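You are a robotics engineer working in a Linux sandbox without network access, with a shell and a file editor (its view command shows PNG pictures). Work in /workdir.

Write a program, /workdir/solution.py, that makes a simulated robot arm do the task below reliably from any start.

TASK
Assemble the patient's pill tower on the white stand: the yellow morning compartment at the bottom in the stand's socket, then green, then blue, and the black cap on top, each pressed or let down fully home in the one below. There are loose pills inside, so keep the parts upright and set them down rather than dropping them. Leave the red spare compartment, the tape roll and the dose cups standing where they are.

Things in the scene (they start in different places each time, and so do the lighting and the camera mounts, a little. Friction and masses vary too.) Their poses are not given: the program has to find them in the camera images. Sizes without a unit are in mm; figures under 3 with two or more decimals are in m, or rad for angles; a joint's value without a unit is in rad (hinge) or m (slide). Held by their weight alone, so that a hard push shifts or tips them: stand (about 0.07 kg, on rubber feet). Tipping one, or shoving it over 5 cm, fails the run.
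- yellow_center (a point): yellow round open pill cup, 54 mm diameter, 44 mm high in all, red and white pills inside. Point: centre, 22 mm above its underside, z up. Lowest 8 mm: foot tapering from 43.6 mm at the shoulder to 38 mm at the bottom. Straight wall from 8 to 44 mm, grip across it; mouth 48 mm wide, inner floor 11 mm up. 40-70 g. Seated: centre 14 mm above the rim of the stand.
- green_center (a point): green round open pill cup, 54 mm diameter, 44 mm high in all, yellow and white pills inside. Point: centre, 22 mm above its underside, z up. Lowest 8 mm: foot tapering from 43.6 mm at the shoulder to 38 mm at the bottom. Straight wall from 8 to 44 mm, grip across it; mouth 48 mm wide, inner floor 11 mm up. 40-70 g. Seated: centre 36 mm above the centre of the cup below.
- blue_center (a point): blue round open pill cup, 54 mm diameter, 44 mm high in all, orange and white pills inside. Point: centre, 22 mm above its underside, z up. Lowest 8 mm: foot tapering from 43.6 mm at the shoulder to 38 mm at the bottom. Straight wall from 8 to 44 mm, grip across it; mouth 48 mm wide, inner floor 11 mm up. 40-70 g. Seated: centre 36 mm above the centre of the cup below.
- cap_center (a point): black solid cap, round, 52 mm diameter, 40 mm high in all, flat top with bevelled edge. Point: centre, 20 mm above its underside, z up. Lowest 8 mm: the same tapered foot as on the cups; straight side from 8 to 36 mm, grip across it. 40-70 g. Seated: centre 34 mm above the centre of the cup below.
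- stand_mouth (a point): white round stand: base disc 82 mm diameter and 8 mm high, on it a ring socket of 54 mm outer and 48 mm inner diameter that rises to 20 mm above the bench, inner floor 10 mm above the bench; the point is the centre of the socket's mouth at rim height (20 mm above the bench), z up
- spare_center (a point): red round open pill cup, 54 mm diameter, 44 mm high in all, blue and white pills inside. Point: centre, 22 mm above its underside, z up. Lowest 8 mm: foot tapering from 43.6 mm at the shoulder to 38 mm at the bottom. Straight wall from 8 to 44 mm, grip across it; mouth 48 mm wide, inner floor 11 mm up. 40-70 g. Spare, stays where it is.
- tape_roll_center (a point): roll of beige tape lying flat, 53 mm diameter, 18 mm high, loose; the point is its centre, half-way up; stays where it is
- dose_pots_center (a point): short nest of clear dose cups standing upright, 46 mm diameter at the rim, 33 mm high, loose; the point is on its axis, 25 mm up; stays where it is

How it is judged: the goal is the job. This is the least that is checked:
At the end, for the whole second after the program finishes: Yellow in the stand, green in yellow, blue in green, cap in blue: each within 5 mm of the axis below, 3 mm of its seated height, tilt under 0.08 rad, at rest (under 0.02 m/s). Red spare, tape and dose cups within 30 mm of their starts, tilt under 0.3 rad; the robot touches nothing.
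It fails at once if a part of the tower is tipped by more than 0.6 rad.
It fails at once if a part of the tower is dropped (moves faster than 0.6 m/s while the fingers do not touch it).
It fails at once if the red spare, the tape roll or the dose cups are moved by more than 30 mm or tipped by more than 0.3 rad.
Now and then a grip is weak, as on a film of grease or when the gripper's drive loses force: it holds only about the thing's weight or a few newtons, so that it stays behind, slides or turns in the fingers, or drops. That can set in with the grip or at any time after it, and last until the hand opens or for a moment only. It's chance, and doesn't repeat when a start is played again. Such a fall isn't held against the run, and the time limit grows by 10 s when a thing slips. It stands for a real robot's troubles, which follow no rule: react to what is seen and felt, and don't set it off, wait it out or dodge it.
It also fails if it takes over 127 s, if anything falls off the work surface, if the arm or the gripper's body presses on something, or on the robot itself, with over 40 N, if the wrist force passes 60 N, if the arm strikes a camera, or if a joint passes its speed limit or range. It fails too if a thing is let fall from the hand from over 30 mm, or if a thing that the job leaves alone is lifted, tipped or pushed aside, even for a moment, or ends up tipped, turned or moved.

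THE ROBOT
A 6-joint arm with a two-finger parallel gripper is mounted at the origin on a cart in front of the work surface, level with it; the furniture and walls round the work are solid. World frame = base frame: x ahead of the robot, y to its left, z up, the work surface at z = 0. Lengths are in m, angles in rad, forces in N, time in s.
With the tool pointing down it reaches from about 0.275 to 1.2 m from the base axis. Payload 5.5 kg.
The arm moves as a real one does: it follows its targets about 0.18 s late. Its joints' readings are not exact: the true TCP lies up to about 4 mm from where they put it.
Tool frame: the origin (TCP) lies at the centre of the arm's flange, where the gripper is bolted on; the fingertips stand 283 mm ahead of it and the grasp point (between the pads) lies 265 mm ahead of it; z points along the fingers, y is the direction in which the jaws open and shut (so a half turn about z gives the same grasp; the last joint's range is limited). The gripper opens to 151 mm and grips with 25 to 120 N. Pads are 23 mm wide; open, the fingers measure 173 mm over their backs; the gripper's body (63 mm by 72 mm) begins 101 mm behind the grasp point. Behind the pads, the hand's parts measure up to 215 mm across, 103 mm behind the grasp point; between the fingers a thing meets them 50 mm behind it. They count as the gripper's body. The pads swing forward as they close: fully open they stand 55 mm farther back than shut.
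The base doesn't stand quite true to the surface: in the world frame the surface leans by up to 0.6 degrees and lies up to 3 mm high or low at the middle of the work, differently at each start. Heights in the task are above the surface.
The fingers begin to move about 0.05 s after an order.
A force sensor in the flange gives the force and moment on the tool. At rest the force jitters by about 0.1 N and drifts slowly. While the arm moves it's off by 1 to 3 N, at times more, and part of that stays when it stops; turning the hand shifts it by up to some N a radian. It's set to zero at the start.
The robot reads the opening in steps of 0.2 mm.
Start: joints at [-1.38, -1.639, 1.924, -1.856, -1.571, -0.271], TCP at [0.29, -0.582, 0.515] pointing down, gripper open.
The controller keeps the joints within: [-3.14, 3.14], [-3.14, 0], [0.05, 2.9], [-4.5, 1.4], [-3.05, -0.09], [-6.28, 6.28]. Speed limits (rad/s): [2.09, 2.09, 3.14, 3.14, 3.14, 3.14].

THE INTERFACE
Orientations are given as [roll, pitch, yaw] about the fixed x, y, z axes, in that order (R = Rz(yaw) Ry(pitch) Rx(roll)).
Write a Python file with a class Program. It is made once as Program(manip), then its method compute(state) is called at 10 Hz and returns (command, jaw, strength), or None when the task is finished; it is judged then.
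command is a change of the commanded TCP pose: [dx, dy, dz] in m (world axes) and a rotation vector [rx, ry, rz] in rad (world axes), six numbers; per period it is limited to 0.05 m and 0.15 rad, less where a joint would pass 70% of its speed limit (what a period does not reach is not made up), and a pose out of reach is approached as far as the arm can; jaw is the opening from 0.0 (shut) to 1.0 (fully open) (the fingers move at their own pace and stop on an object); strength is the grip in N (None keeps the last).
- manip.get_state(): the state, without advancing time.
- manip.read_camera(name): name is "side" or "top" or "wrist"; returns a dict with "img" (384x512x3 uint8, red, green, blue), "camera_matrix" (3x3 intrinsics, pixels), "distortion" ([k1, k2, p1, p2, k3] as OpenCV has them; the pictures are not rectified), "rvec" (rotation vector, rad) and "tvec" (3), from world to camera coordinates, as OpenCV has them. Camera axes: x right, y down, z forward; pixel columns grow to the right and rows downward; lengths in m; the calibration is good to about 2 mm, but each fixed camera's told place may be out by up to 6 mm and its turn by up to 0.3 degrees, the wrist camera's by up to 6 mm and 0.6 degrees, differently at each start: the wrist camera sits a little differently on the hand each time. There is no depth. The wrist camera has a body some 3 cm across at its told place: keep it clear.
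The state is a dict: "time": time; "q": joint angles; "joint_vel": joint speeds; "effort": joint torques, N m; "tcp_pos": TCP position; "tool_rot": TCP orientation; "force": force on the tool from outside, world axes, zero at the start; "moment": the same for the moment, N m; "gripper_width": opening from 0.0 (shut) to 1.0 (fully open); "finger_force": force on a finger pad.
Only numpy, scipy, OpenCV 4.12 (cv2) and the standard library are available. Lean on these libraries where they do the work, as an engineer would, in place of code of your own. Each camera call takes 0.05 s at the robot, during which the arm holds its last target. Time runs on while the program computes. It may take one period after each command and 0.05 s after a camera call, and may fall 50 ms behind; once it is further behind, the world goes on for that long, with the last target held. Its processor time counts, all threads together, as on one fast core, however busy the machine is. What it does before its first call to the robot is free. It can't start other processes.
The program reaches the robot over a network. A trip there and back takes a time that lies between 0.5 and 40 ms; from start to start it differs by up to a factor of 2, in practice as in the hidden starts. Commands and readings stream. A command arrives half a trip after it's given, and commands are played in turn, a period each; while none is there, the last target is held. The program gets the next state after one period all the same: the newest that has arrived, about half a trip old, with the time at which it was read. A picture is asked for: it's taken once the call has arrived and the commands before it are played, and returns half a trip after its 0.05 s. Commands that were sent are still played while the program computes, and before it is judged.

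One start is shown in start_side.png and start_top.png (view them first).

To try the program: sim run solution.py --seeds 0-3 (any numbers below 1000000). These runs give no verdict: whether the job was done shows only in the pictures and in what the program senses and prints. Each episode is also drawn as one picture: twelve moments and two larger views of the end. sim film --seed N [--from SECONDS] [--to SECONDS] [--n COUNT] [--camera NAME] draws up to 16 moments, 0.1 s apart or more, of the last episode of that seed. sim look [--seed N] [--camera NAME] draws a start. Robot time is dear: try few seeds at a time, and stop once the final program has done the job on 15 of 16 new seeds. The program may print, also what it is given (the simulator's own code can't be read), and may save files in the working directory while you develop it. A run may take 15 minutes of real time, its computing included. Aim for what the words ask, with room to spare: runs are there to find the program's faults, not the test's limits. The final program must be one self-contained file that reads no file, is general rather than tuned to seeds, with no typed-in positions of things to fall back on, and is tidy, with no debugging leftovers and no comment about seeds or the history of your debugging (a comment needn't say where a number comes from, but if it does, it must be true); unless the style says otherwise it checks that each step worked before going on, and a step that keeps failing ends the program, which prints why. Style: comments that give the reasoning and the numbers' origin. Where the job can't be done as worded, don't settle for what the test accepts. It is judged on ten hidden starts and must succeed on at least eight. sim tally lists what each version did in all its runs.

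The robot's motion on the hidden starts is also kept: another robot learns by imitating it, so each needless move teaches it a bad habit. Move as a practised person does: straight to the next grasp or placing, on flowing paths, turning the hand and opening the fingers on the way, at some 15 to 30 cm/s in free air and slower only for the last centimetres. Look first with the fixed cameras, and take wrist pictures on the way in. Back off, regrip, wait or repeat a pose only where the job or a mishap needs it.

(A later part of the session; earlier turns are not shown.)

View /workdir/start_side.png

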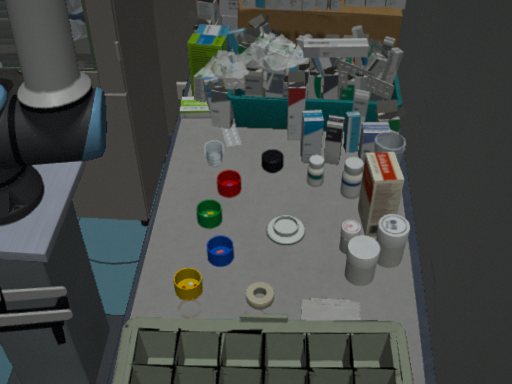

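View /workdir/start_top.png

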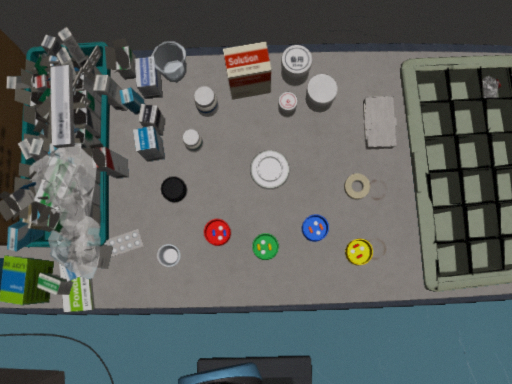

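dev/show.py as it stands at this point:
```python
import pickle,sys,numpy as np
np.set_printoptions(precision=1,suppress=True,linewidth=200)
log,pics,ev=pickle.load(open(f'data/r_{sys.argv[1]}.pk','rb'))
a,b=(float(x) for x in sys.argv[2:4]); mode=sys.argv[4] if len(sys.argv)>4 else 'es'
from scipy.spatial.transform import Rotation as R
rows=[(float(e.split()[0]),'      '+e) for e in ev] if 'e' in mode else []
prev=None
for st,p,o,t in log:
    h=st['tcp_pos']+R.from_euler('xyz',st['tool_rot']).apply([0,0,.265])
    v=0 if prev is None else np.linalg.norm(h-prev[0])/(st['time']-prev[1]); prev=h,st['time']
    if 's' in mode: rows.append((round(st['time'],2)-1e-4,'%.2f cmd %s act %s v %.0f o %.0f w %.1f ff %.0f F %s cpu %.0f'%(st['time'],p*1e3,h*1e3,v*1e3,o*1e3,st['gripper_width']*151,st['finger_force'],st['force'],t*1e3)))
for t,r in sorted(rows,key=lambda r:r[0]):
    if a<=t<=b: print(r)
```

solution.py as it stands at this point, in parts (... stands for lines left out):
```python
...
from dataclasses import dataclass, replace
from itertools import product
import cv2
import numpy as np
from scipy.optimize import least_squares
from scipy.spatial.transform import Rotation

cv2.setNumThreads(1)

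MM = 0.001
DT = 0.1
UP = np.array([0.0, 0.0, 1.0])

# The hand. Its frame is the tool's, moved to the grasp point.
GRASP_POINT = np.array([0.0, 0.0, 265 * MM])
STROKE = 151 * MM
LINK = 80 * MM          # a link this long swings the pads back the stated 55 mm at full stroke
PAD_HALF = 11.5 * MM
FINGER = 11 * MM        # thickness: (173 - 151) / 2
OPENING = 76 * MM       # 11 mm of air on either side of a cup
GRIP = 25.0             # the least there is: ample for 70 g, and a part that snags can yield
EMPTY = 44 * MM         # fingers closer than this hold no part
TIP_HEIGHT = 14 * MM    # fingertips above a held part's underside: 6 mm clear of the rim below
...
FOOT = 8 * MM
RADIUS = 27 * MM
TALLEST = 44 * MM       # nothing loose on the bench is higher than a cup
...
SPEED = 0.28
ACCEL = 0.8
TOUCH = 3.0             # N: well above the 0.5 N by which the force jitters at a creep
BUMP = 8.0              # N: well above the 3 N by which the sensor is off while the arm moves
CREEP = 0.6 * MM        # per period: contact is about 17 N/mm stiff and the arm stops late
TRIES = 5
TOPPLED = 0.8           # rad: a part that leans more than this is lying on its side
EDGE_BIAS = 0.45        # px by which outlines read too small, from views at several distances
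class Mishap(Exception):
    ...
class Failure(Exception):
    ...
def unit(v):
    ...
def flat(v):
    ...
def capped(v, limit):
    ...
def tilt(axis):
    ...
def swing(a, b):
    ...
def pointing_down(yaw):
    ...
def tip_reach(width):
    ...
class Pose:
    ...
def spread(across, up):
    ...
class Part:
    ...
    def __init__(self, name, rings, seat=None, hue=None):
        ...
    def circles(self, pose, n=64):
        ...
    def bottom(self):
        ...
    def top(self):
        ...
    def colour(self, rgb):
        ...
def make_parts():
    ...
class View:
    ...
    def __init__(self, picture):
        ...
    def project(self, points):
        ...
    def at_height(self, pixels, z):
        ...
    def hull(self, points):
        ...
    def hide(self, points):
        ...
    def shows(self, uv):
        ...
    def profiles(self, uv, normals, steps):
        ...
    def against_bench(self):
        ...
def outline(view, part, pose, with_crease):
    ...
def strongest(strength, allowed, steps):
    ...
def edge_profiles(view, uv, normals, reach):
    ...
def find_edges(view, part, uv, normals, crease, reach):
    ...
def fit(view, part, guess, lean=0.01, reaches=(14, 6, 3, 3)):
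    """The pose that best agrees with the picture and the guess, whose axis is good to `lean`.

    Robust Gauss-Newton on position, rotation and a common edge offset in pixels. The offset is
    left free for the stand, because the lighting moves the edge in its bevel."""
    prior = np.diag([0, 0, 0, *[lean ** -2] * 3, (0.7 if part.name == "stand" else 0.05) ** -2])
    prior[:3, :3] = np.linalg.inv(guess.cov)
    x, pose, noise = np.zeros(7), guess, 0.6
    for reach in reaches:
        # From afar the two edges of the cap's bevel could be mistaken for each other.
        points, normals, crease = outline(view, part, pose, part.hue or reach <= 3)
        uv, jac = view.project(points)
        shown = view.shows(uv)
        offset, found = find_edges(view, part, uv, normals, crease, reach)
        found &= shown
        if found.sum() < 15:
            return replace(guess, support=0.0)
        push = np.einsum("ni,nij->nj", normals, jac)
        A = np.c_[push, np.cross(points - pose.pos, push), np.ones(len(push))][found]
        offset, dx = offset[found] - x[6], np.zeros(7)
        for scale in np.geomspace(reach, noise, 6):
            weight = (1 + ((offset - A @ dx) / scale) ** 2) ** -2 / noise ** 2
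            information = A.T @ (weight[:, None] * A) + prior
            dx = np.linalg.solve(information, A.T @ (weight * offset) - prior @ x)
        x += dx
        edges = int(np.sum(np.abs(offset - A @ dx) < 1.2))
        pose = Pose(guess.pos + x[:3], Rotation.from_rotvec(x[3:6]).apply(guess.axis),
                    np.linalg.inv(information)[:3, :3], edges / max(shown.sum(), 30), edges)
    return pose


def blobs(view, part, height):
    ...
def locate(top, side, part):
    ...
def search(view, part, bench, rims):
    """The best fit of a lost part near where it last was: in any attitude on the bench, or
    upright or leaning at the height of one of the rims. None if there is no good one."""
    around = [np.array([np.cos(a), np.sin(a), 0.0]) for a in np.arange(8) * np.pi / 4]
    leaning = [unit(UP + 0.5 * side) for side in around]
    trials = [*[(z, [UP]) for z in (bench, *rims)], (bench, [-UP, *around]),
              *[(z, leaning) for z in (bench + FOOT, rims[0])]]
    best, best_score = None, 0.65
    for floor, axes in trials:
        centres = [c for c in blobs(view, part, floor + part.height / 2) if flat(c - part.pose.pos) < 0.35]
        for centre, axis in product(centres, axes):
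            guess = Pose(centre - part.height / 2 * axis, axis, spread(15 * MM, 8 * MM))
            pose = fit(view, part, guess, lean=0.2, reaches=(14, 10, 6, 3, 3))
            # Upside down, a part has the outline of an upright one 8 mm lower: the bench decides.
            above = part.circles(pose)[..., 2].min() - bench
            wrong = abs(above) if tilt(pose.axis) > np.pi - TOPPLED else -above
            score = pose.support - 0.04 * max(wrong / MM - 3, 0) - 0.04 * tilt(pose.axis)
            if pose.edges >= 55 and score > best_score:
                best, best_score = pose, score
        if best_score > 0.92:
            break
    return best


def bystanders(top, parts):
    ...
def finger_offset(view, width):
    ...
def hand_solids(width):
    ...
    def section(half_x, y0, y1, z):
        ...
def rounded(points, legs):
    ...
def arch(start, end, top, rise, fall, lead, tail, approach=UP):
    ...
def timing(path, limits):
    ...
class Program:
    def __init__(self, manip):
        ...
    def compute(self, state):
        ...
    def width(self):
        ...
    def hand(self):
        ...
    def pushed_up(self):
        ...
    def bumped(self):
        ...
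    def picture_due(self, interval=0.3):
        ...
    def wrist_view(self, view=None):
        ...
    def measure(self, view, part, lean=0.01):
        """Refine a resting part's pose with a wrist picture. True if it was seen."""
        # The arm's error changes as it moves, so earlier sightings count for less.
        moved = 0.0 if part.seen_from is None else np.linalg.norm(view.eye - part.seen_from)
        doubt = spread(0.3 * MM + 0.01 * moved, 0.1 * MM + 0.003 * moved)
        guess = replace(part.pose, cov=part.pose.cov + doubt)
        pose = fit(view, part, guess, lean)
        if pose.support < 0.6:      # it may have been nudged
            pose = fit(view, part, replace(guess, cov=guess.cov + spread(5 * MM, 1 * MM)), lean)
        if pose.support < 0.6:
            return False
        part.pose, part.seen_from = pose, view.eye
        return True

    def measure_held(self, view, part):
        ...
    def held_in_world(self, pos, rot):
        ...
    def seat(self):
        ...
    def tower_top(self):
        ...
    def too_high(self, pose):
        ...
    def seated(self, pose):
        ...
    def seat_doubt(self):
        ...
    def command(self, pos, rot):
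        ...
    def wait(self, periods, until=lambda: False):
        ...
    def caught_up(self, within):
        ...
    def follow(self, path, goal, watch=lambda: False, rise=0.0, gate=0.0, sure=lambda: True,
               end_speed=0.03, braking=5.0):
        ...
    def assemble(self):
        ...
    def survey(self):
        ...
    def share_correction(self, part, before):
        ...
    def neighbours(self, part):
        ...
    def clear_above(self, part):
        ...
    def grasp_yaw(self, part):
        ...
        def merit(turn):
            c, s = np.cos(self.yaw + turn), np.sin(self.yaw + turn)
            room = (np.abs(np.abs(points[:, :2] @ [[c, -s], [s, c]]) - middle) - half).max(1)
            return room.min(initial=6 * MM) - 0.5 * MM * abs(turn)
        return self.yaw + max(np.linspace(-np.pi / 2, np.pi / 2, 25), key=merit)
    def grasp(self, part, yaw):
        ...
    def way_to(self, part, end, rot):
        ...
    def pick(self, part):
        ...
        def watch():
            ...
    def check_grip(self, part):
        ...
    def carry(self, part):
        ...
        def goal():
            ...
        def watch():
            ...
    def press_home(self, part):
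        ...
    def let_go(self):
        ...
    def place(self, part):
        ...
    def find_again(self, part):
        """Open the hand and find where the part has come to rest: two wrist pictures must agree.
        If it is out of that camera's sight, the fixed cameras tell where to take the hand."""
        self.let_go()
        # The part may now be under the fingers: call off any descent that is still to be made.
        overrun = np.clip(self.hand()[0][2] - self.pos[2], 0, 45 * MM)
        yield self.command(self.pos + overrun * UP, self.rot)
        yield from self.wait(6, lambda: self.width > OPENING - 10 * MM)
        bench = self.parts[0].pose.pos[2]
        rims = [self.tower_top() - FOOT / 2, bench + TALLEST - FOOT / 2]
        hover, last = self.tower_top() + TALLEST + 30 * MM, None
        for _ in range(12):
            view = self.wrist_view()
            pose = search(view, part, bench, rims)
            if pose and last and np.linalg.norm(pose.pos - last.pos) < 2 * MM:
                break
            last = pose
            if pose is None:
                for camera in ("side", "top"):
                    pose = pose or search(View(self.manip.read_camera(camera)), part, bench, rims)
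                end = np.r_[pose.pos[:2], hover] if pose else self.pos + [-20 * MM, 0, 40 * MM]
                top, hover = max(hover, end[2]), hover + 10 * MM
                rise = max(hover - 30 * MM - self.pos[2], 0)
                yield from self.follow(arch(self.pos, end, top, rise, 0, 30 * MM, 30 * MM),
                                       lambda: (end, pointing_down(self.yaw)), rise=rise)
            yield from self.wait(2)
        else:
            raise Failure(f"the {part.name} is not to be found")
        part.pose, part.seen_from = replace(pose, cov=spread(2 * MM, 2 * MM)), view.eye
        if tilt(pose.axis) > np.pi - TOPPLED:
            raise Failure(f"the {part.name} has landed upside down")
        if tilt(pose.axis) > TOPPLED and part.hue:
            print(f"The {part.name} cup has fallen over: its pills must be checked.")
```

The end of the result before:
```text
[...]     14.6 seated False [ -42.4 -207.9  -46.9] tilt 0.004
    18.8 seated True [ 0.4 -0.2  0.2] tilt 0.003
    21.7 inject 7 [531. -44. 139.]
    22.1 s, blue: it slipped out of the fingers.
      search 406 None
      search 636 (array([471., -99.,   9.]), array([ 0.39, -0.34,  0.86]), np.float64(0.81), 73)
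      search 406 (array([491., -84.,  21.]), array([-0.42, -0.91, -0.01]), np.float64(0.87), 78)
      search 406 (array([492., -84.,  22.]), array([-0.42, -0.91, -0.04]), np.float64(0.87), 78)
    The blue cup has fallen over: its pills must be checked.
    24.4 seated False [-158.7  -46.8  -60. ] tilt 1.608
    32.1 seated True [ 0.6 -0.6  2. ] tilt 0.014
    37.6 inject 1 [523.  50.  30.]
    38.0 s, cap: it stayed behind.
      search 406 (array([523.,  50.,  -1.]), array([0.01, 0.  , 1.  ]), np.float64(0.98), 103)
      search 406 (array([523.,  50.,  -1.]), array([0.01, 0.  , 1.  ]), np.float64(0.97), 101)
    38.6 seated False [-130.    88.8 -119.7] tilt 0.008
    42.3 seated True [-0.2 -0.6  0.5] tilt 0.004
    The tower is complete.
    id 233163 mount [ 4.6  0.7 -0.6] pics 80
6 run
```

```bash
cd /workdir; python3 dev/show.py 479003 4 13 e | cut -c1-140; python3 - <<'E'
import pickle,cv2,numpy as np
a=pickle.load(open('data/r_590980.pk','rb'))[1];b=pickle.load(open('data/r_479003.pk','rb'))[1]
k=[i for i,p in enumerate(a) if p[0]=='side'][1]
ims=[a[k-1],a[k],a[k+1],a[k+2],a[k+13],b[-1]]
cv2.imwrite('pics/o.png',np.vstack([np.hstack([p[1]['img'] for p in ims[i:i+3]]) for i in (0,3)])[...,::-1])
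E
```

View /workdir/pics/o.png

```text
      4.27 held yellow True [-1.1 -0.2 28.4] [-1.3  0.7] 1.00 hand [ 623.4 -133.    89.8] pic 7
      4.27 meas stand True [633.8 -72.8  -0.7] [ 0. -0.] 0.81 hand [ 623.4 -133.    89.8] pic 7
      4.42 held yellow True [-1.2 -0.  28.4] [0.8 0.7] 0.92 hand [ 628.9 -104.3   88.7] pic 8
      4.42 meas stand True [ 6.342e+02 -7.420e+01 -4.000e-01] [ 0.1 -0. ] 1.00 hand [ 628.9 -104.3   88.7] pic 8
      5.78 meas yellow True [633.1 -64.7  13.5] [-3.2 28.5] 0.98 hand [635.1 -74.1  77.2] pic 11
      6.12 meas yellow True [634.  -64.7  13.4] [-3.4 28.3] 1.00 hand [633.2 -57.8 113.4] pic 12
      6.47 meas yellow True [634.6 -65.9  13. ] [-3.4 28.4] 0.98 hand [631.7 -41.6  98.3] pic 13
      7.53 held yellow True [-0.9  1.1 29.3] [-2.  -3.2] 1.00 hand [633.5 -58.1  49.5] pic 14
      7.53 meas stand True [632.8 -60.6  -4.1] [ 0.1 -0. ] 0.98 hand [633.5 -58.1  49.5] pic 14
      7.88 held yellow True [-0.8  0.7 29. ] [-1.6 -2.3] 1.00 hand [633.7 -54.2  86.2] pic 15
      7.88 meas stand False [632.8 -60.6  -4.1] [ 0.1 -0. ] 0.98 hand [633.7 -54.2  86.2] pic 15
      8.23 held yellow True [-0.9  0.3 29.1] [-1.7 -1.2] 0.99 hand [633.7 -59.2  69. ] pic 16
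      8.23 meas stand False [632.8 -60.6  -4.1] [ 0.1 -0. ] 0.98 hand [633.7 -59.2  69. ] pic 16
      8.68 held yellow True [-2.  -0.1 27.9] [0.9 0.1] 0.99 hand [635.3 -61.2  45.3] pic 17
      9.03 held yellow True [-1.7 -0.3 28.1] [-0.   0.7] 1.00 hand [633.5 -60.3  56.5] pic 18
      9.03 meas stand False [632.8 -60.6  -4.1] [ 0.1 -0. ] 0.98 hand [633.5 -60.3  56.5] pic 18
      9.38 held yellow True [-1.7 -0.4 28.1] [0.  0.9] 1.00 hand [634.4 -60.9  86.7] pic 19
      9.38 meas stand False [632.8 -60.6  -4.1] [ 0.1 -0. ] 0.98 hand [634.4 -60.9  86.7] pic 19
      9.73 held yellow True [-1.7 -0.3 28.2] [0.1 0.8] 1.00 hand [634.5 -61.2  62.5] pic 20
      9.73 meas stand False [632.8 -60.6  -4.1] [ 0.1 -0. ] 0.98 hand [634.5 -61.2  62.5] pic 20
      10.09 held yellow True [-1.7 -0.4 28.2] [-0.   0.8] 1.00 hand [634.4 -61.2  51.3] pic 21
      10.09 meas stand False [632.8 -60.6  -4.1] [ 0.1 -0. ] 0.98 hand [634.4 -61.2  51.3] pic 21
      10.44 held yellow True [-1.7 -0.3 28.2] [-0.   0.7] 1.00 hand [634.5 -61.2  51.2] pic 22
      10.44 meas stand False [632.8 -60.6  -4.1] [ 0.1 -0. ] 0.98 hand [634.5 -61.2  51.2] pic 22
      10.79 held yellow True [-1.7 -0.4 28.1] [0.  0.9] 1.00 hand [634.4 -61.2  51.1] pic 23
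      10.79 meas stand False [632.8 -60.6  -4.1] [ 0.1 -0. ] 0.98 hand [634.4 -61.2  51.1] pic 23
      11.14 held yellow True [-1.7 -0.3 28.1] [0.1 0.8] 1.00 hand [634.4 -61.2  51.1] pic 24
      11.14 meas stand False [632.8 -60.6  -4.1] [ 0.1 -0. ] 0.98 hand [634.4 -61.2  51.1] pic 24
```

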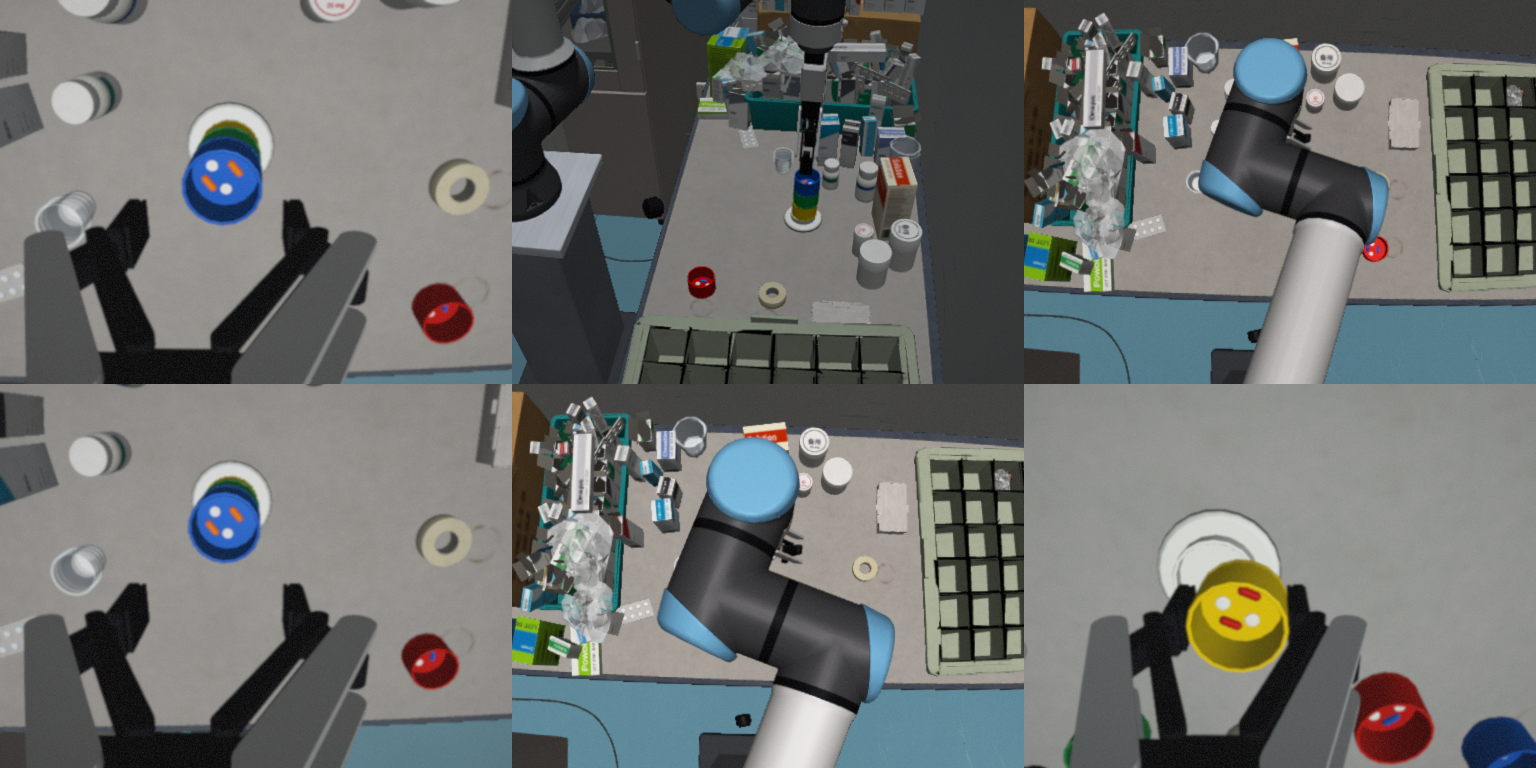

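```bash
cd /workdir; python3 - <<'E'
s=open('solution.py').read()
def between(a,b,new):
    global s
    i=s.index(a); j=s.index(b,i) if b else len(s); s=s[:i]+new+s[j:]
def rep(a,b):
    global s
    assert s.count(a)==1,a; s=s.replace(a,b)
rep('''            return room.min(initial=6 * MM) - 0.5 * MM * abs(turn)
''','''            # If the part leans towards a finger, that finger dips to what the part stands on.
            dip = (OPENING / 2 + FINGER) * abs(part.pose.axis[:2] @ [-s, c])
            return room.min(initial=6 * MM) - max(dip - 3 * MM, 0) - 0.5 * MM * abs(turn)
''')
between('''        if pose.support < 0.6:      # it may''','''        part.pose, part.seen_from = pose, view.eye''','''        if pose.support < 0.6:      # it may have been nudged
            starts = [guess.pos, *(guess.pos + 15 * MM * side for side in AROUND)]
            wide = guess.cov + spread(8 * MM, 1 * MM)
            pose = max((fit(view, part, Pose(start, guess.axis, wide), lean) for start in starts),
                       key=lambda found: found.edges)
            if pose.support < 0.7 or pose.edges < 30:
                return False
''')
rep('''    around = [np.array([np.cos(a), np.sin(a), 0.0]) for a in np.arange(8) * np.pi / 4]
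    leaning = [unit(UP + 0.5 * side) for side in around]''','''    leaning = [unit(UP + 0.5 * side) for side in AROUND]''')
rep("[-UP, *around]","[-UP, *AROUND]")
rep('''UP = np.array([0.0, 0.0, 1.0])
''','''UP = np.array([0.0, 0.0, 1.0])
AROUND = [np.array([np.cos(a), np.sin(a), 0.0]) for a in np.arange(8) * np.pi / 4]
''')
rep('''        centres = [c for c in blobs(view, part, floor + part.height / 2) if flat(c - part.pose.pos) < 0.35]
        for centre, axis in product(centres, axes):''','''        centres = sorted(blobs(view, part, floor + part.height / 2), key=lambda c: flat(c - part.pose.pos))
        for centre, axis in product([c for c in centres[:3] if flat(c - part.pose.pos) < 0.35], axes):''')
rep("None, 0.65","None, 0.7")
rep("for _ in range(12):","for _ in range(10):")
rep('return replace(guess, support=0.0)','return replace(guess, support=0.0, edges=0)')
open('solution.py','w').write(s)
E
python3 dev/mk.py mix; sim run dev/run.py --seeds 30,34,35 | grep -v 'drawn\|search'; cat solution.py
```

```text
seed 30: ran (44.4 s, 0.62 s of it while the program computed)
  peaks (forces smoothed over 0.04 s; joint_speed as a share of its limit): {'wrist_N': 24.31, 'joint_speed': 0.41}
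  printed:
    4.3 inject 11 [634. -81.  84.]
    4.8 s, yellow: it slipped out of the fingers.
    5.4 seated False [-1.7  8.8 -0.5] tilt 0.289
    11.9 seated True [ 0.3 -0.1 -0.7] tilt 0.019
    15.6 inject 14 [635. -61.  81.]
    16.9 seated True [ 0.8 -0.2 -0.2] tilt 0.022
    19.3 inject 1 [ 470. -239.   28.]
    19.8 s, blue: it stayed behind.
    20.3 seated False [-165.4 -178.6  -84.3] tilt 0.013
    24.3 seated True [ 0.8 -0.3  1.2] tilt 0.028
    28.3 inject 13 [579.  11. 183.]
    28.7 s, cap: it slipped out of the fingers.
    29.5 seated False [ -34.5  159.  -105.5] tilt 0.708
    38.2 seated False [1.4 0.2 4.3] tilt 0.011
    38.2 s, cap: it is not seated.
    38.7 seated False [1.3 0.3 4.5] tilt 0.003
    42.4 seated True [-0.1 -0.1  1.2] tilt 0.014
    The tower is complete.
    id 479003 mount [-3.6  0.4  0.2] pics 87
seed 34: ran (34.79 s, 0.79 s of it while the program computed)
  peaks (forces smoothed over 0.04 s; joint_speed as a share of its limit): {'wrist_N': 24.06, 'joint_speed': 0.34}
  printed:
    3.8 inject 7 [ 618. -177.   90.]
    4.2 s, yellow: it slipped out of the fingers.
    4.8 seated False [ -32.9 -133.6  -10.7] tilt 0.009
    9.2 seated True [ 0.8 -0.3  0.6] tilt 0.005
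    12.6 inject 9 [ 561. -158.  108.]
    13.0 s, green: it slipped out of the fingers.
    14.1 seated False [ -91.9 -110.4  -36.1] tilt 0.696
    19.4 seated True [ 0.4 -0.2  0.1] tilt 0.006
    22.7 inject 11 [644. -68. 142.]
    26.3 s, blue: it is not seated.
    27.1 seated False [-139.9   33.2  -82.7] tilt 0.449
    Stopped: the wrist camera does not find the green to put the blue on.
    id 330083 mount [-4.3 -1.3 -2.9] pics 71
seed 35: ran (24.69 s, 2.74 s of it while the program computed)
  peaks (forces smoothed over 0.04 s; joint_speed as a share of its limit): {'wrist_N': 12.35, 'joint_speed': 0.27}
  printed:
    6.3 inject 18 [663. -74.  44.]
    7.3 seated True [ 0.6 -0.2  0. ] tilt 0.007
    11.1 inject 12 [ 622. -108.  112.]
    11.4 s, green: it slipped out of the fingers.
    Stopped: the green is not to be found.
    id 478332 mount [-5.4  1.5  1.4] pics 42
3 run
"""Stack the pill tower: yellow, green, blue and the cap on the white stand.

The fixed cameras find the parts. The wrist camera then measures the part in the fingers and
the one it goes on, by fitting their known shapes to their outlines, so that the errors of
the camera's mount and of the arm cancel. The force sensor tells when a part is home.
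"""
from dataclasses import dataclass, replace
from itertools import product

import cv2
import numpy as np
from scipy.optimize import least_squares
from scipy.spatial.transform import Rotation

cv2.setNumThreads(1)

MM = 0.001
DT = 0.1
UP = np.array([0.0, 0.0, 1.0])
AROUND = [np.array([np.cos(a), np.sin(a), 0.0]) for a in np.arange(8) * np.pi / 4]

# The hand. Its frame is the tool's, moved to the grasp point.
GRASP_POINT = np.array([0.0, 0.0, 265 * MM])
STROKE = 151 * MM
LINK = 80 * MM          # a link this long swings the pads back the stated 55 mm at full stroke
PAD_HALF = 11.5 * MM
FINGER = 11 * MM        # thickness: (173 - 151) / 2
OPENING = 76 * MM       # 11 mm of air on either side of a cup
GRIP = 25.0             # the least there is: ample for 70 g, and a part that snags can yield
EMPTY = 44 * MM         # fingers closer than this hold no part
TIP_HEIGHT = 14 * MM    # fingertips above a held part's underside: 6 mm clear of the rim below

# The parts. A part's position is the centre of its underside.
FOOT = 8 * MM
RADIUS = 27 * MM
TALLEST = 44 * MM       # nothing loose on the bench is higher than a cup

# Motion.
SPEED = 0.28
ACCEL = 0.8
TOUCH = 3.0             # N: well above the 0.5 N by which the force jitters at a creep
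BUMP = 8.0              # N: well above the 3 N by which the sensor is off while the arm moves
CREEP = 0.6 * MM        # per period: contact is about 17 N/mm stiff and the arm stops late
TRIES = 5
TOPPLED = 0.8           # rad: a part that leans more than this is lying on its side

EDGE_BIAS = 0.45        # px by which outlines read too small, from views at several distances


class Mishap(Exception):
    """A step did not work, but the part can be fetched again."""


class Failure(Exception):
    """The job cannot go on."""


def unit(v):
    return v / np.linalg.norm(v, axis=-1, keepdims=True)


def flat(v):
    return np.hypot(v[..., 0], v[..., 1])


def capped(v, limit):
    return v * min(1.0, limit / (np.linalg.norm(v) + 1e-12))


def tilt(axis):
    return float(np.arctan2(flat(axis), axis[2]))


def swing(a, b):
    """The least rotation that takes direction a to direction b."""
    return Rotation.align_vectors([b], [a])[0]


def pointing_down(yaw):
    return Rotation.from_euler("xyz", [np.pi, 0.0, yaw])


def tip_reach(width):
    """How far the fingertips stand ahead of the grasp point: 18 mm when shut."""
    return 18 * MM - LINK + np.sqrt(LINK ** 2 - (min(width, STROKE) / 2) ** 2)


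# ---------------------------------------------------------------------------------- vision

@dataclass
class Pose:
    pos: np.ndarray
    axis: np.ndarray
    cov: np.ndarray
    support: float = 0.0    # share of the unhidden outline on which an edge was found
    edges: int = 0          # number of such edge points, of about 100 on a whole outline


def spread(across, up):
    return np.diag([across ** 2, across ** 2, up ** 2])


class Part:
    """A round thing, given by the circles (radius, height in mm) that make its outline."""

    def __init__(self, name, rings, seat=None, hue=None):
        self.name, self.hue = name, hue
        self.rings = np.array(rings) * MM
        self.height = self.rings[:, 1].max()
        self.seat = seat        # height of the underside of a part seated in this one
        self.lean_doubt = 0.05 if hue else 0.02     # black on black, the cap's tilt barely shows
        self.pose = None
        self.seen_from = None   # where the wrist camera was when it last measured the part

    def circles(self, pose, n=64):
        u = unit(np.cross(pose.axis, np.eye(3)[np.argmin(np.abs(pose.axis))]))
        a = np.linspace(0, 2 * np.pi, n, endpoint=False)[:, None]
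        circle = np.cos(a) * u + np.sin(a) * np.cross(pose.axis, u)
        return np.array([pose.pos + h * pose.axis + r * circle for r, h in self.rings])

    def bottom(self):
        return self.circles(self.pose)[..., 2].min()

    def top(self):
        return self.circles(self.pose)[..., 2].max()

    def colour(self, rgb):
        """Where a picture has this part's colour, in light or in shade."""
        hue, sat, val = cv2.split(cv2.cvtColor(rgb, cv2.COLOR_RGB2HSV))
        if self.hue:
            return (hue >= self.hue[0]) & (hue <= self.hue[1]) & (sat > 70) & (val > 35) & (
                sat * (val / 255) > 22)
        if self.name == "cap":
            return (val < 85) & (sat * (val / 255) < 22)
        return (sat < 70) & (val > 100)


def make_parts():
    # The radii are those that the pictures show, a little under the stated ones: the outlines
    # are faceted, and what shows of the stand is the bright top of its disc, up to the bevel.
    cup = [(26.8, 44), (26.8, 8), (19, 0)]
    return [Part("stand", [(40.1, 6)], seat=12 * MM),
            Part("yellow", cup, seat=36 * MM, hue=(19, 38)),
            Part("green", cup, seat=36 * MM, hue=(50, 84)),
            Part("blue", cup, seat=36 * MM, hue=(102, 124)),
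            Part("cap", [(25.5, 36), (25.5, 8), (19, 0), (23, 40)])]


class View:
    """A picture with its camera, and a mask of what is known to be in the way."""

    def __init__(self, picture):
        self.img = np.ascontiguousarray(picture["img"])
        self.K = np.array(picture["camera_matrix"], float)
        self.dist = np.array(picture["distortion"], float)
        self.R = cv2.Rodrigues(np.array(picture["rvec"], float))[0]
        self.eye = -self.R.T @ np.array(picture["tvec"], float)
        self.hidden = np.zeros(self.img.shape[:2], np.uint8)
        self.hand_pos = self.hand_rot = None    # known for wrist pictures

    def project(self, points):
        """Pixels of world points, and their derivatives by the points."""
        local = (points.reshape(-1, 3) - self.eye) @ self.R.T
        uv, jac = cv2.projectPoints(local, np.zeros(3), np.zeros(3), self.K, self.dist)
        return uv.reshape(-1, 2), jac[:, 3:6].reshape(-1, 2, 3) @ self.R

    def at_height(self, pixels, z):
        xy = cv2.undistortPoints(np.array(pixels, float).reshape(-1, 1, 2), self.K, self.dist)
        rays = np.c_[xy.reshape(-1, 2), np.ones(len(xy))] @ self.R
        return self.eye + rays * ((z - self.eye[2]) / rays[:, 2:])

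    def hull(self, points):
        return cv2.convexHull(self.project(points)[0].astype(np.float32))

    def hide(self, points):
        hull = self.hull(points).round().astype(np.int32)
        cv2.fillConvexPoly(self.hidden, hull, 1)
        cv2.polylines(self.hidden, [hull], True, 1, 7)

    def shows(self, uv):
        inside = ((uv > 4) & (uv < np.array(self.hidden.shape[::-1]) - 5)).all(1)
        u, v = uv[inside].round().astype(int).T
        inside[inside] = self.hidden[v, u] == 0
        return inside

    def profiles(self, uv, normals, steps):
        """Colours along each normal, averaged over three pixels of the edge."""
        line = uv[:, None] + steps[:, None] * normals[:, None]
        along = normals[:, None, ::-1] * [1, -1]
        return np.mean([cv2.remap(self.img, (line + k * along).astype(np.float32), None,
                                  cv2.INTER_LINEAR) for k in (-1, 0, 1)], 0, dtype=np.float32)

    def against_bench(self):
        """Brightness as a share of the surroundings', which takes out the lighting."""
        grey = cv2.cvtColor(self.img, cv2.COLOR_RGB2GRAY)
        return grey / (cv2.medianBlur(grey, 101) + 1.0)


def outline(view, part, pose, with_crease):
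    """Model points on the part's edges, their outward normals in the picture, and which of them
    are on the crease: the near top edge, between lit top and shaded wall, which gives the tilt."""
    circles = part.circles(pose)
    points = circles.reshape(-1, 3)
    uv = view.project(points)[0]
    a = cv2.convexHull(uv.astype(np.float32), returnPoints=False).ravel()
    b = np.roll(a, -1)
    run = np.r_[0, np.cumsum(np.linalg.norm(uv[b] - uv[a], axis=1))]
    k, share = np.divmod(np.interp(np.arange(90) / 90 * run[-1], run, np.arange(len(run))), 1)
    a, b = a[k.astype(int)], b[k.astype(int)]
    edge = points[a] + share[:, None] * (points[b] - points[a])
    normals = unit(uv[b] - uv[a])[:, ::-1] * [1, -1]
    if with_crease and len(circles) > 1 and pose.axis @ (view.eye - pose.pos) > 0:
        top, low = uv.reshape(len(circles), -1, 2)[:2]
        out = unit(np.roll(top, -1, 0) - np.roll(top, 1, 0))[:, ::-1] * [1, -1]
        out *= np.sign(np.sum(out * (top - top.mean(0)), 1))[:, None]
        wall_shows = np.sum((low - top) * out, 1) > 7
        edge, normals = np.r_[edge, circles[0][wall_shows]], np.r_[normals, out[wall_shows]]
    return edge, normals, np.arange(len(edge)) >= 90


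def strongest(strength, allowed, steps):
    """The highest allowed peak of each row, to a fraction of a step, and whether there is one."""
    before, here, after = strength[:, :-2], strength[:, 1:-1], strength[:, 2:]
    peaks = np.where((here >= before) & (here > after) & allowed[:, 1:-1], here, 0)
    at = np.arange(len(peaks)), peaks.argmax(1)
    bend = np.minimum(before[at] - 2 * here[at] + after[at], -1e-6)
    fraction = 0.5 * (before[at] - after[at]) / bend
    return steps[1:-1][at[1]] + fraction * (steps[1] - steps[0]), peaks[at] > 0


def edge_profiles(view, uv, normals, reach):
    """At half-pixel steps along the normals: the colour 2.5 px in and out, and the change."""
    steps = np.arange(-reach - 3, reach + 3.1, 0.5)
    rgb = view.profiles(uv, normals, steps)
    change = rgb[:, 4:] - rgb[:, :-4]
    change = (change[:, 3:-5] + change[:, 4:-4] + change[:, 5:-3]) / 3
    rgb = rgb.round().astype(np.uint8)
    return steps[6:-6], rgb[:, 1:-11], rgb[:, 11:-1], change


def find_edges(view, part, uv, normals, crease, reach):
    """How far along each normal the part's edge lies, and whether one was found."""
    steps, inner, outer, change = edge_profiles(view, uv, normals, reach)
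    darkening = -change.mean(-1)
    not_finger = outer.max(-1) > 45
    if part.name == "stand":
        strength = darkening
        allowed = not_finger & (np.ptp(outer, axis=-1) < 50) & (strength > 8)
    else:
        beyond = part.colour(outer)
        if part.hue and view.hand_pos is not None:
            # Close up, go by colour alone, or the grey socket under a cup passes for its wall.
            change = change + darkening[..., None]
        strength = np.where(crease[:, None], darkening, np.linalg.norm(change, axis=-1))
        allowed = np.where(crease[:, None], beyond & (strength > 3),
                           ~beyond & not_finger & (strength > 9))
    offset, found = strongest(strength, allowed & part.colour(inner), steps)
    return offset + EDGE_BIAS * ~crease, found


def fit(view, part, guess, lean=0.01, reaches=(14, 6, 3, 3)):
    """The pose that best agrees with the picture and the guess, whose axis is good to `lean`.

    Robust Gauss-Newton on position, rotation and a common edge offset in pixels. The offset is
    left free for the stand, because the lighting moves the edge in its bevel."""
    prior = np.diag([0, 0, 0, *[lean ** -2] * 3, (0.7 if part.name == "stand" else 0.05) ** -2])
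    prior[:3, :3] = np.linalg.inv(guess.cov)
    x, pose, noise = np.zeros(7), guess, 0.6
    for reach in reaches:
        # From afar the two edges of the cap's bevel could be mistaken for each other.
        points, normals, crease = outline(view, part, pose, part.hue or reach <= 3)
        uv, jac = view.project(points)
        shown = view.shows(uv)
        offset, found = find_edges(view, part, uv, normals, crease, reach)
        found &= shown
        if found.sum() < 15:
            return replace(guess, support=0.0, edges=0)
        push = np.einsum("ni,nij->nj", normals, jac)
        A = np.c_[push, np.cross(points - pose.pos, push), np.ones(len(push))][found]
        offset, dx = offset[found] - x[6], np.zeros(7)
        for scale in np.geomspace(reach, noise, 6):
            weight = (1 + ((offset - A @ dx) / scale) ** 2) ** -2 / noise ** 2
            information = A.T @ (weight[:, None] * A) + prior
            dx = np.linalg.solve(information, A.T @ (weight * offset) - prior @ x)
        x += dx
        edges = int(np.sum(np.abs(offset - A @ dx) < 1.2))
        pose = Pose(guess.pos + x[:3], Rotation.from_rotvec(x[3:6]).apply(guess.axis),
                    np.linalg.inv(information)[:3, :3], edges / max(shown.sum(), 30), edges)
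    return pose


def blobs(view, part, height):
< truncated lines 341-638 >
... # A part that has slid down in the fingers needs its headroom back at once.
            drift[2] += np.clip((pos - path[-1] - drift)[2], 0, 15 * MM)
            lined_up = np.linalg.norm(pos - path[-1] - drift) < 1.5 * MM
            if gate and clock <= times[last] < clock + DT and not (lined_up and sure()):
                clock, held_up = times[last], held_up + 1
                if held_up > 15:
                    return False
            else:
                clock += DT
            u = np.interp(clock, times[[first, last]], [0, 1])
            eased = u * u * (3 - 2 * u)
            share = (eased - turned) / (1 - turned) if turned < 0.999 else 0.7
            turn = capped(share * (rot * self.rot.inv()).as_rotvec(), 0.13)
            turned = eased
            here = np.array([np.interp(clock, times, column) for column in path.T])
            yield self.command(here + drift, Rotation.from_rotvec(turn) * self.rot)
        return True

    # The job.

    def assemble(self):
        self.survey()
        for part in self.parts[1:]:
            for _ in range(TRIES):
                try:
                    yield from self.pick(part)
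                    yield from self.place(part)
                    break
                except Mishap as why:
                    print(f"{self.state['time']:.1f} s, {part.name}: {why}.")
                    yield from self.find_again(part)
                    if self.seated(part.pose):
                        break
            else:
                raise Failure(f"the {part.name} part is not in place after {TRIES} tries")
            self.tower.append(part)
        cap, rot = self.tower[-1], self.rot
        end = np.r_[self.pos[:2], cap.pose.pos[2] + cap.height + 30 * MM + tip_reach(OPENING)]
        yield from self.follow(rounded([self.pos, end], []), lambda: (end, rot))
        yield from self.wait(4, lambda: self.caught_up(5 * MM))
        print("The tower is complete.")

    def survey(self):
        self.pos, self.rot = self.hand()
        top, side, wrist = (View(self.manip.read_camera(n)) for n in ("top", "side", "wrist"))
        self.mount_rot = self.rot.inv() * Rotation.from_matrix(wrist.R.T)
        self.mount_pos = self.rot.inv().apply(wrist.eye - self.pos)
        self.wrist_view(wrist)
        for part in self.parts:
            part.pose = locate(top, side, part)
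        self.bystanders = bystanders(top, self.parts)
        # Facing the stand, the wrist camera looks back over it at the fingers.
        self.yaw = np.arctan2(*self.parts[0].pose.pos[1::-1])

    def share_correction(self, part, before):
        """The top camera's error is much the same for all parts, and so is the bench's height."""
        for other in self.parts:
            if other.seen_from is None:
                other.pose = Pose(other.pose.pos + part.pose.pos - before, UP, spread(4 * MM, 1.5 * MM))

    def neighbours(self, part):
        """Points of the things round a part that reach above its foot, relative to its middle
        in x and y, and at their own height."""
        others = [p.circles(p.pose, 32).reshape(-1, 3) for p in self.parts if p is not part]
        points = np.vstack([self.bystanders, *others])
        points = points[points[:, 2] > part.bottom() + FOOT + 3 * MM]
        points = points - (part.pose.pos + part.height / 2 * part.pose.axis) * [1, 1, 0]
        return points[flat(points) < 0.11]

    def clear_above(self, part):
        """The height to get over before moving or turning next to a part that has strayed up to
        its neighbours. The finger links, which reach farther, only meet the tall ones."""
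        points = self.neighbours(part)
        near = flat(points) < np.where(points[:, 2] > TALLEST + 10 * MM, 75 * MM, 50 * MM)
        return points[near, 2].max(initial=0.0)

    def grasp_yaw(self, part):
        """The yaw nearest the usual one that leaves the hand 6 mm of room, or else the most."""
        points = self.neighbours(part)
        # Each point is held against a finger or, if it is high enough, against the finger's links.
        tall = points[:, 2:] > part.bottom() + TIP_HEIGHT + 40 * MM
        middle = np.where(tall, [0, 41 * MM], [0, (OPENING + FINGER) / 2])
        half = np.where(tall, [20 * MM, 41 * MM], [PAD_HALF, FINGER / 2])

        def merit(turn):
            c, s = np.cos(self.yaw + turn), np.sin(self.yaw + turn)
            room = (np.abs(np.abs(points[:, :2] @ [[c, -s], [s, c]]) - middle) - half).max(1)
            # If the part leans towards a finger, that finger dips to what the part stands on.
            dip = (OPENING / 2 + FINGER) * abs(part.pose.axis[:2] @ [-s, c])
            return room.min(initial=6 * MM) - max(dip - 3 * MM, 0) - 0.5 * MM * abs(turn)
        return self.yaw + max(np.linspace(-np.pi / 2, np.pi / 2, 25), key=merit)

    def grasp(self, part, yaw):
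        """The hand's pose for gripping a part: along its axis, or, if it is lying, at 45 degrees
        over its mouth, so that another 45 degrees past the vertical stand it up."""
        axis = part.pose.axis if tilt(part.pose.axis) > 0.06 else UP
        pos = part.pose.pos + (TIP_HEIGHT + tip_reach(2 * RADIUS)) * axis
        if tilt(axis) < TOPPLED:
            return pos, swing(UP, axis) * pointing_down(yaw)
        return pos, swing(UP, unit(axis + UP)) * pointing_down(np.arctan2(-axis[1], -axis[0]))

    def way_to(self, part, end, rot):
        """The path to a grasp, and the lengths of its straight first and last stretches."""
        lean = max(tilt(-r.apply(UP)) for r in (rot, self.rot))
        tips = tip_reach(OPENING) + (OPENING / 2 + FINGER) * np.sin(lean)
        fall = max(part.top(), TALLEST, self.clear_above(part)) + 8 * MM + tips - end[2]
        across = flat(end - self.pos)
        if len(self.tower) == 1 and across > 0.25 and self.pos[2] > 0.2:    # down from the rest pose
            return rounded([self.pos, end + (fall + 50 * MM) * UP, end], [(0.1, 50 * MM)]), 0.0, fall
        if (rot * self.rot.inv()).magnitude() < 0.1 and lean < 0.1 and (
                across < 8 * MM or (across < 40 * MM and self.pos[2] > end[2] + fall + 10 * MM)):
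            corner = np.r_[end[:2], self.pos[2]]                            # already over it
            return rounded([self.pos, corner, end], [(across, 10 * MM)]), 0.0, fall
        # Up until the fingertips are clear of the tower, and level for the 70 mm past it.
        clear = max(self.tower_top(), TALLEST) + 6 * MM + tips
        rise = max(clear - self.pos[2], 0)
        top = max(clear + 15 * MM, end[2] + fall + 25 * MM)
        tail = np.clip(flat(end - self.seat()) - 70 * MM, 20 * MM, 0.12)
        approach = -rot.apply(UP) if tilt(part.pose.axis) < TOPPLED else UP
        fall /= approach[2]
        return arch(self.pos, end, top, rise, fall, 30 * MM, tail, approach), rise, fall

    def pick(self, part):
        yaw, sighted = self.grasp_yaw(part), False

        def watch():
            nonlocal sighted
            if self.bumped():
                raise Mishap("the hand met something on the way down")
            away = self.hand()[0] - self.grasp(part, yaw)[0]
            if flat(away) < 0.1 and (away[2] > 40 * MM or not sighted) and self.picture_due():
                before, first = part.pose.pos, all(p.seen_from is None for p in self.parts)
                if self.measure(self.wrist_view(), part):
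                    sighted = True
                    if first:
                        self.share_correction(part, before)

        end, rot = self.grasp(part, yaw)
        flange = end - rot.apply(GRASP_POINT)
        if tilt(-rot.apply(UP)) > 0.6 and (flange[0] > 0.76 or flange[1] > 0.22):
            # Tall goods, whose heights are not known, line the back and the left of the bench.
            raise Failure(f"the {part.name} lies so that the wrist would have to lean into the clutter")
        path, rise, fall = self.way_to(part, end, rot)
        if not (yield from self.follow(path, lambda: self.grasp(part, yaw), watch, rise,
                                       gate=fall - 4 * MM, sure=lambda: sighted)):
            raise Mishap("it is not where it was seen")

        # The fingers need 0.2 s to reach the part, in which the arm makes up its last 4 mm.
        yield from self.wait(5, lambda: self.caught_up(4 * MM))
        self.opening = 0.0
        yield from self.wait(6, lambda: self.state["finger_force"] > 5 and self.width < 60 * MM)
        if not EMPTY < self.width < 60 * MM:
            raise Mishap(f"the fingers closed to {self.width / MM:.0f} mm, not on the part")
        # The pads centre the part between them and square it up.
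        pos, rot = self.hand()
        self.held = replace(part.pose, pos=rot.inv().apply(part.pose.pos - pos) * [1, 0, 1],
                            axis=unit(rot.inv().apply(part.pose.axis) * [1, 0, 1]))

    def check_grip(self, part):
        part.pose = self.held_in_world(*self.hand())
        if self.width < EMPTY:
            raise Mishap("it slipped out of the fingers")

    def carry(self, part):
        """Bring the held part over the tower and down to just short of its seat."""
        below, gripped, origin = self.tower[-1], self.held.pos, part.pose.pos
        yaw, sighted, felt = self.yaw, False, GRIP
        if tilt(-self.held.axis) > 0.5:
            # The hand will lean, wrist camera down: let it lean to the robot, off the clutter.
            yaw = 2.7 if self.rot.as_euler("xyz")[2] > 0.4 else -1.9
        upright = pointing_down(yaw)

        def goal():
            axis = upright.apply(self.held.axis)
            rot = swing(axis, UP) * upright if tilt(axis) > 0.05 else upright
            return self.seat() + self.seat_doubt() * UP - rot.apply(self.held.pos), rot

        def watch():
            nonlocal sighted, felt
            self.check_grip(part)
            if self.bumped():
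                return True
            off = part.pose.pos - self.seat()
            before, felt = felt, self.state["finger_force"]
            if self.picture_due() or abs(felt - before) > GRIP / 3:     # the grip has changed
                view = self.wrist_view()
                self.measure_held(view, part)
                if flat(off) < 75 * MM and (off[2] > FOOT or not sighted):
                    sighted |= self.measure(view, below, lean=0.003)
                slid = np.linalg.norm(self.held.pos - gripped)
                lifted = self.held_in_world(view.hand_pos, view.hand_rot).pos[2] - origin[2]
                if slid > 5 * MM and lifted < 4 * MM and flat(part.pose.pos - origin) < 10 * MM:
                    raise Mishap("it stayed behind")
            return False

        self.pictured = self.state["time"]
        end = goal()[0]
        rise = max(25 * MM, self.clear_above(part) + 5 * MM - part.bottom())
        fall = FOOT + 8 * MM
        top = max(self.pos[2] + max(TALLEST + 18 * MM - part.bottom(), rise + 10 * MM),
                  end[2] + fall + 18 * MM)
        # The climb is over 75 mm short of the tower, before a finger could touch it.
        lead = np.clip(flat(end - self.pos) - 75 * MM, 20 * MM, 80 * MM)
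        path = arch(self.pos, end, top, rise, fall, lead, 30 * MM)
        if not (yield from self.follow(path, goal, watch, rise, gate=fall - 4 * MM,
                                       sure=lambda: sighted, end_speed=0.018, braking=4.0)):
            raise Failure(f"the wrist camera does not find the {below.name} to put the {part.name} on")

    def press_home(self, part):
        """Creep down to contact. False if that comes too soon, with the foot on the rim."""
        # In a weak grip the part slides up before the force is felt, hence the floor.
        floor = self.pos[2] - 2 * self.seat_doubt() - 2 * MM
        while self.pushed_up() < TOUCH and self.pos[2] > floor:
            yield self.command(self.pos - CREEP * UP, self.rot)
            self.check_grip(part)
        # Take back the steps that the arm has yet to make.
        contact = np.r_[self.pos[:2], self.hand()[0][2]]
        if self.too_high(part.pose):
            yield self.command(contact, self.rot)
            self.measure_held(self.wrist_view(), part)      # it may only have slid in the fingers
            self.check_grip(part)
            if self.too_high(part.pose):
                return False
        self.let_go()
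        yield self.command(contact, self.rot)
        return True

    def let_go(self):
        self.opening, self.held = OPENING, None

    def place(self, part):
        for _ in range(3):
            yield from self.carry(part)
            if (yield from self.press_home(part)):
                break
        else:
            raise Failure(f"the {part.name} keeps catching on the rim")
        yield from self.wait(6, lambda: self.width > OPENING - 10 * MM)
        part.seen_from = None
        if not (self.measure(self.wrist_view(), part, part.lean_doubt) and self.seated(part.pose)):
            raise Mishap("it is not seated")

    def find_again(self, part):
        """Open the hand and find where the part has come to rest: two wrist pictures must agree.
        If it is out of that camera's sight, the fixed cameras tell where to take the hand."""
        self.let_go()
        # The part may now be under the fingers: call off any descent that is still to be made.
        overrun = np.clip(self.hand()[0][2] - self.pos[2], 0, 45 * MM)
        yield self.command(self.pos + overrun * UP, self.rot)
        yield from self.wait(6, lambda: self.width > OPENING - 10 * MM)
        bench = self.parts[0].pose.pos[2]
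        rims = [self.tower_top() - FOOT / 2, bench + TALLEST - FOOT / 2]
        hover, last = self.tower_top() + TALLEST + 30 * MM, None
        for _ in range(10):
            view = self.wrist_view()
            pose = search(view, part, bench, rims)
            if pose and last and np.linalg.norm(pose.pos - last.pos) < 2 * MM:
                break
            last = pose
            if pose is None:
                for camera in ("side", "top"):
                    pose = pose or search(View(self.manip.read_camera(camera)), part, bench, rims)
                end = np.r_[pose.pos[:2], hover] if pose else self.pos + [-20 * MM, 0, 40 * MM]
                top, hover = max(hover, end[2]), hover + 10 * MM
                rise = max(hover - 30 * MM - self.pos[2], 0)
                yield from self.follow(arch(self.pos, end, top, rise, 0, 30 * MM, 30 * MM),
                                       lambda: (end, pointing_down(self.yaw)), rise=rise)
            yield from self.wait(2)
        else:
            raise Failure(f"the {part.name} is not to be found")
        part.pose, part.seen_from = replace(pose, cov=spread(2 * MM, 2 * MM)), view.eye
        if tilt(pose.axis) > np.pi - TOPPLED:
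            raise Failure(f"the {part.name} has landed upside down")
        if tilt(pose.axis) > TOPPLED and part.hue:
            print(f"The {part.name} cup has fallen over: its pills must be checked.")
```

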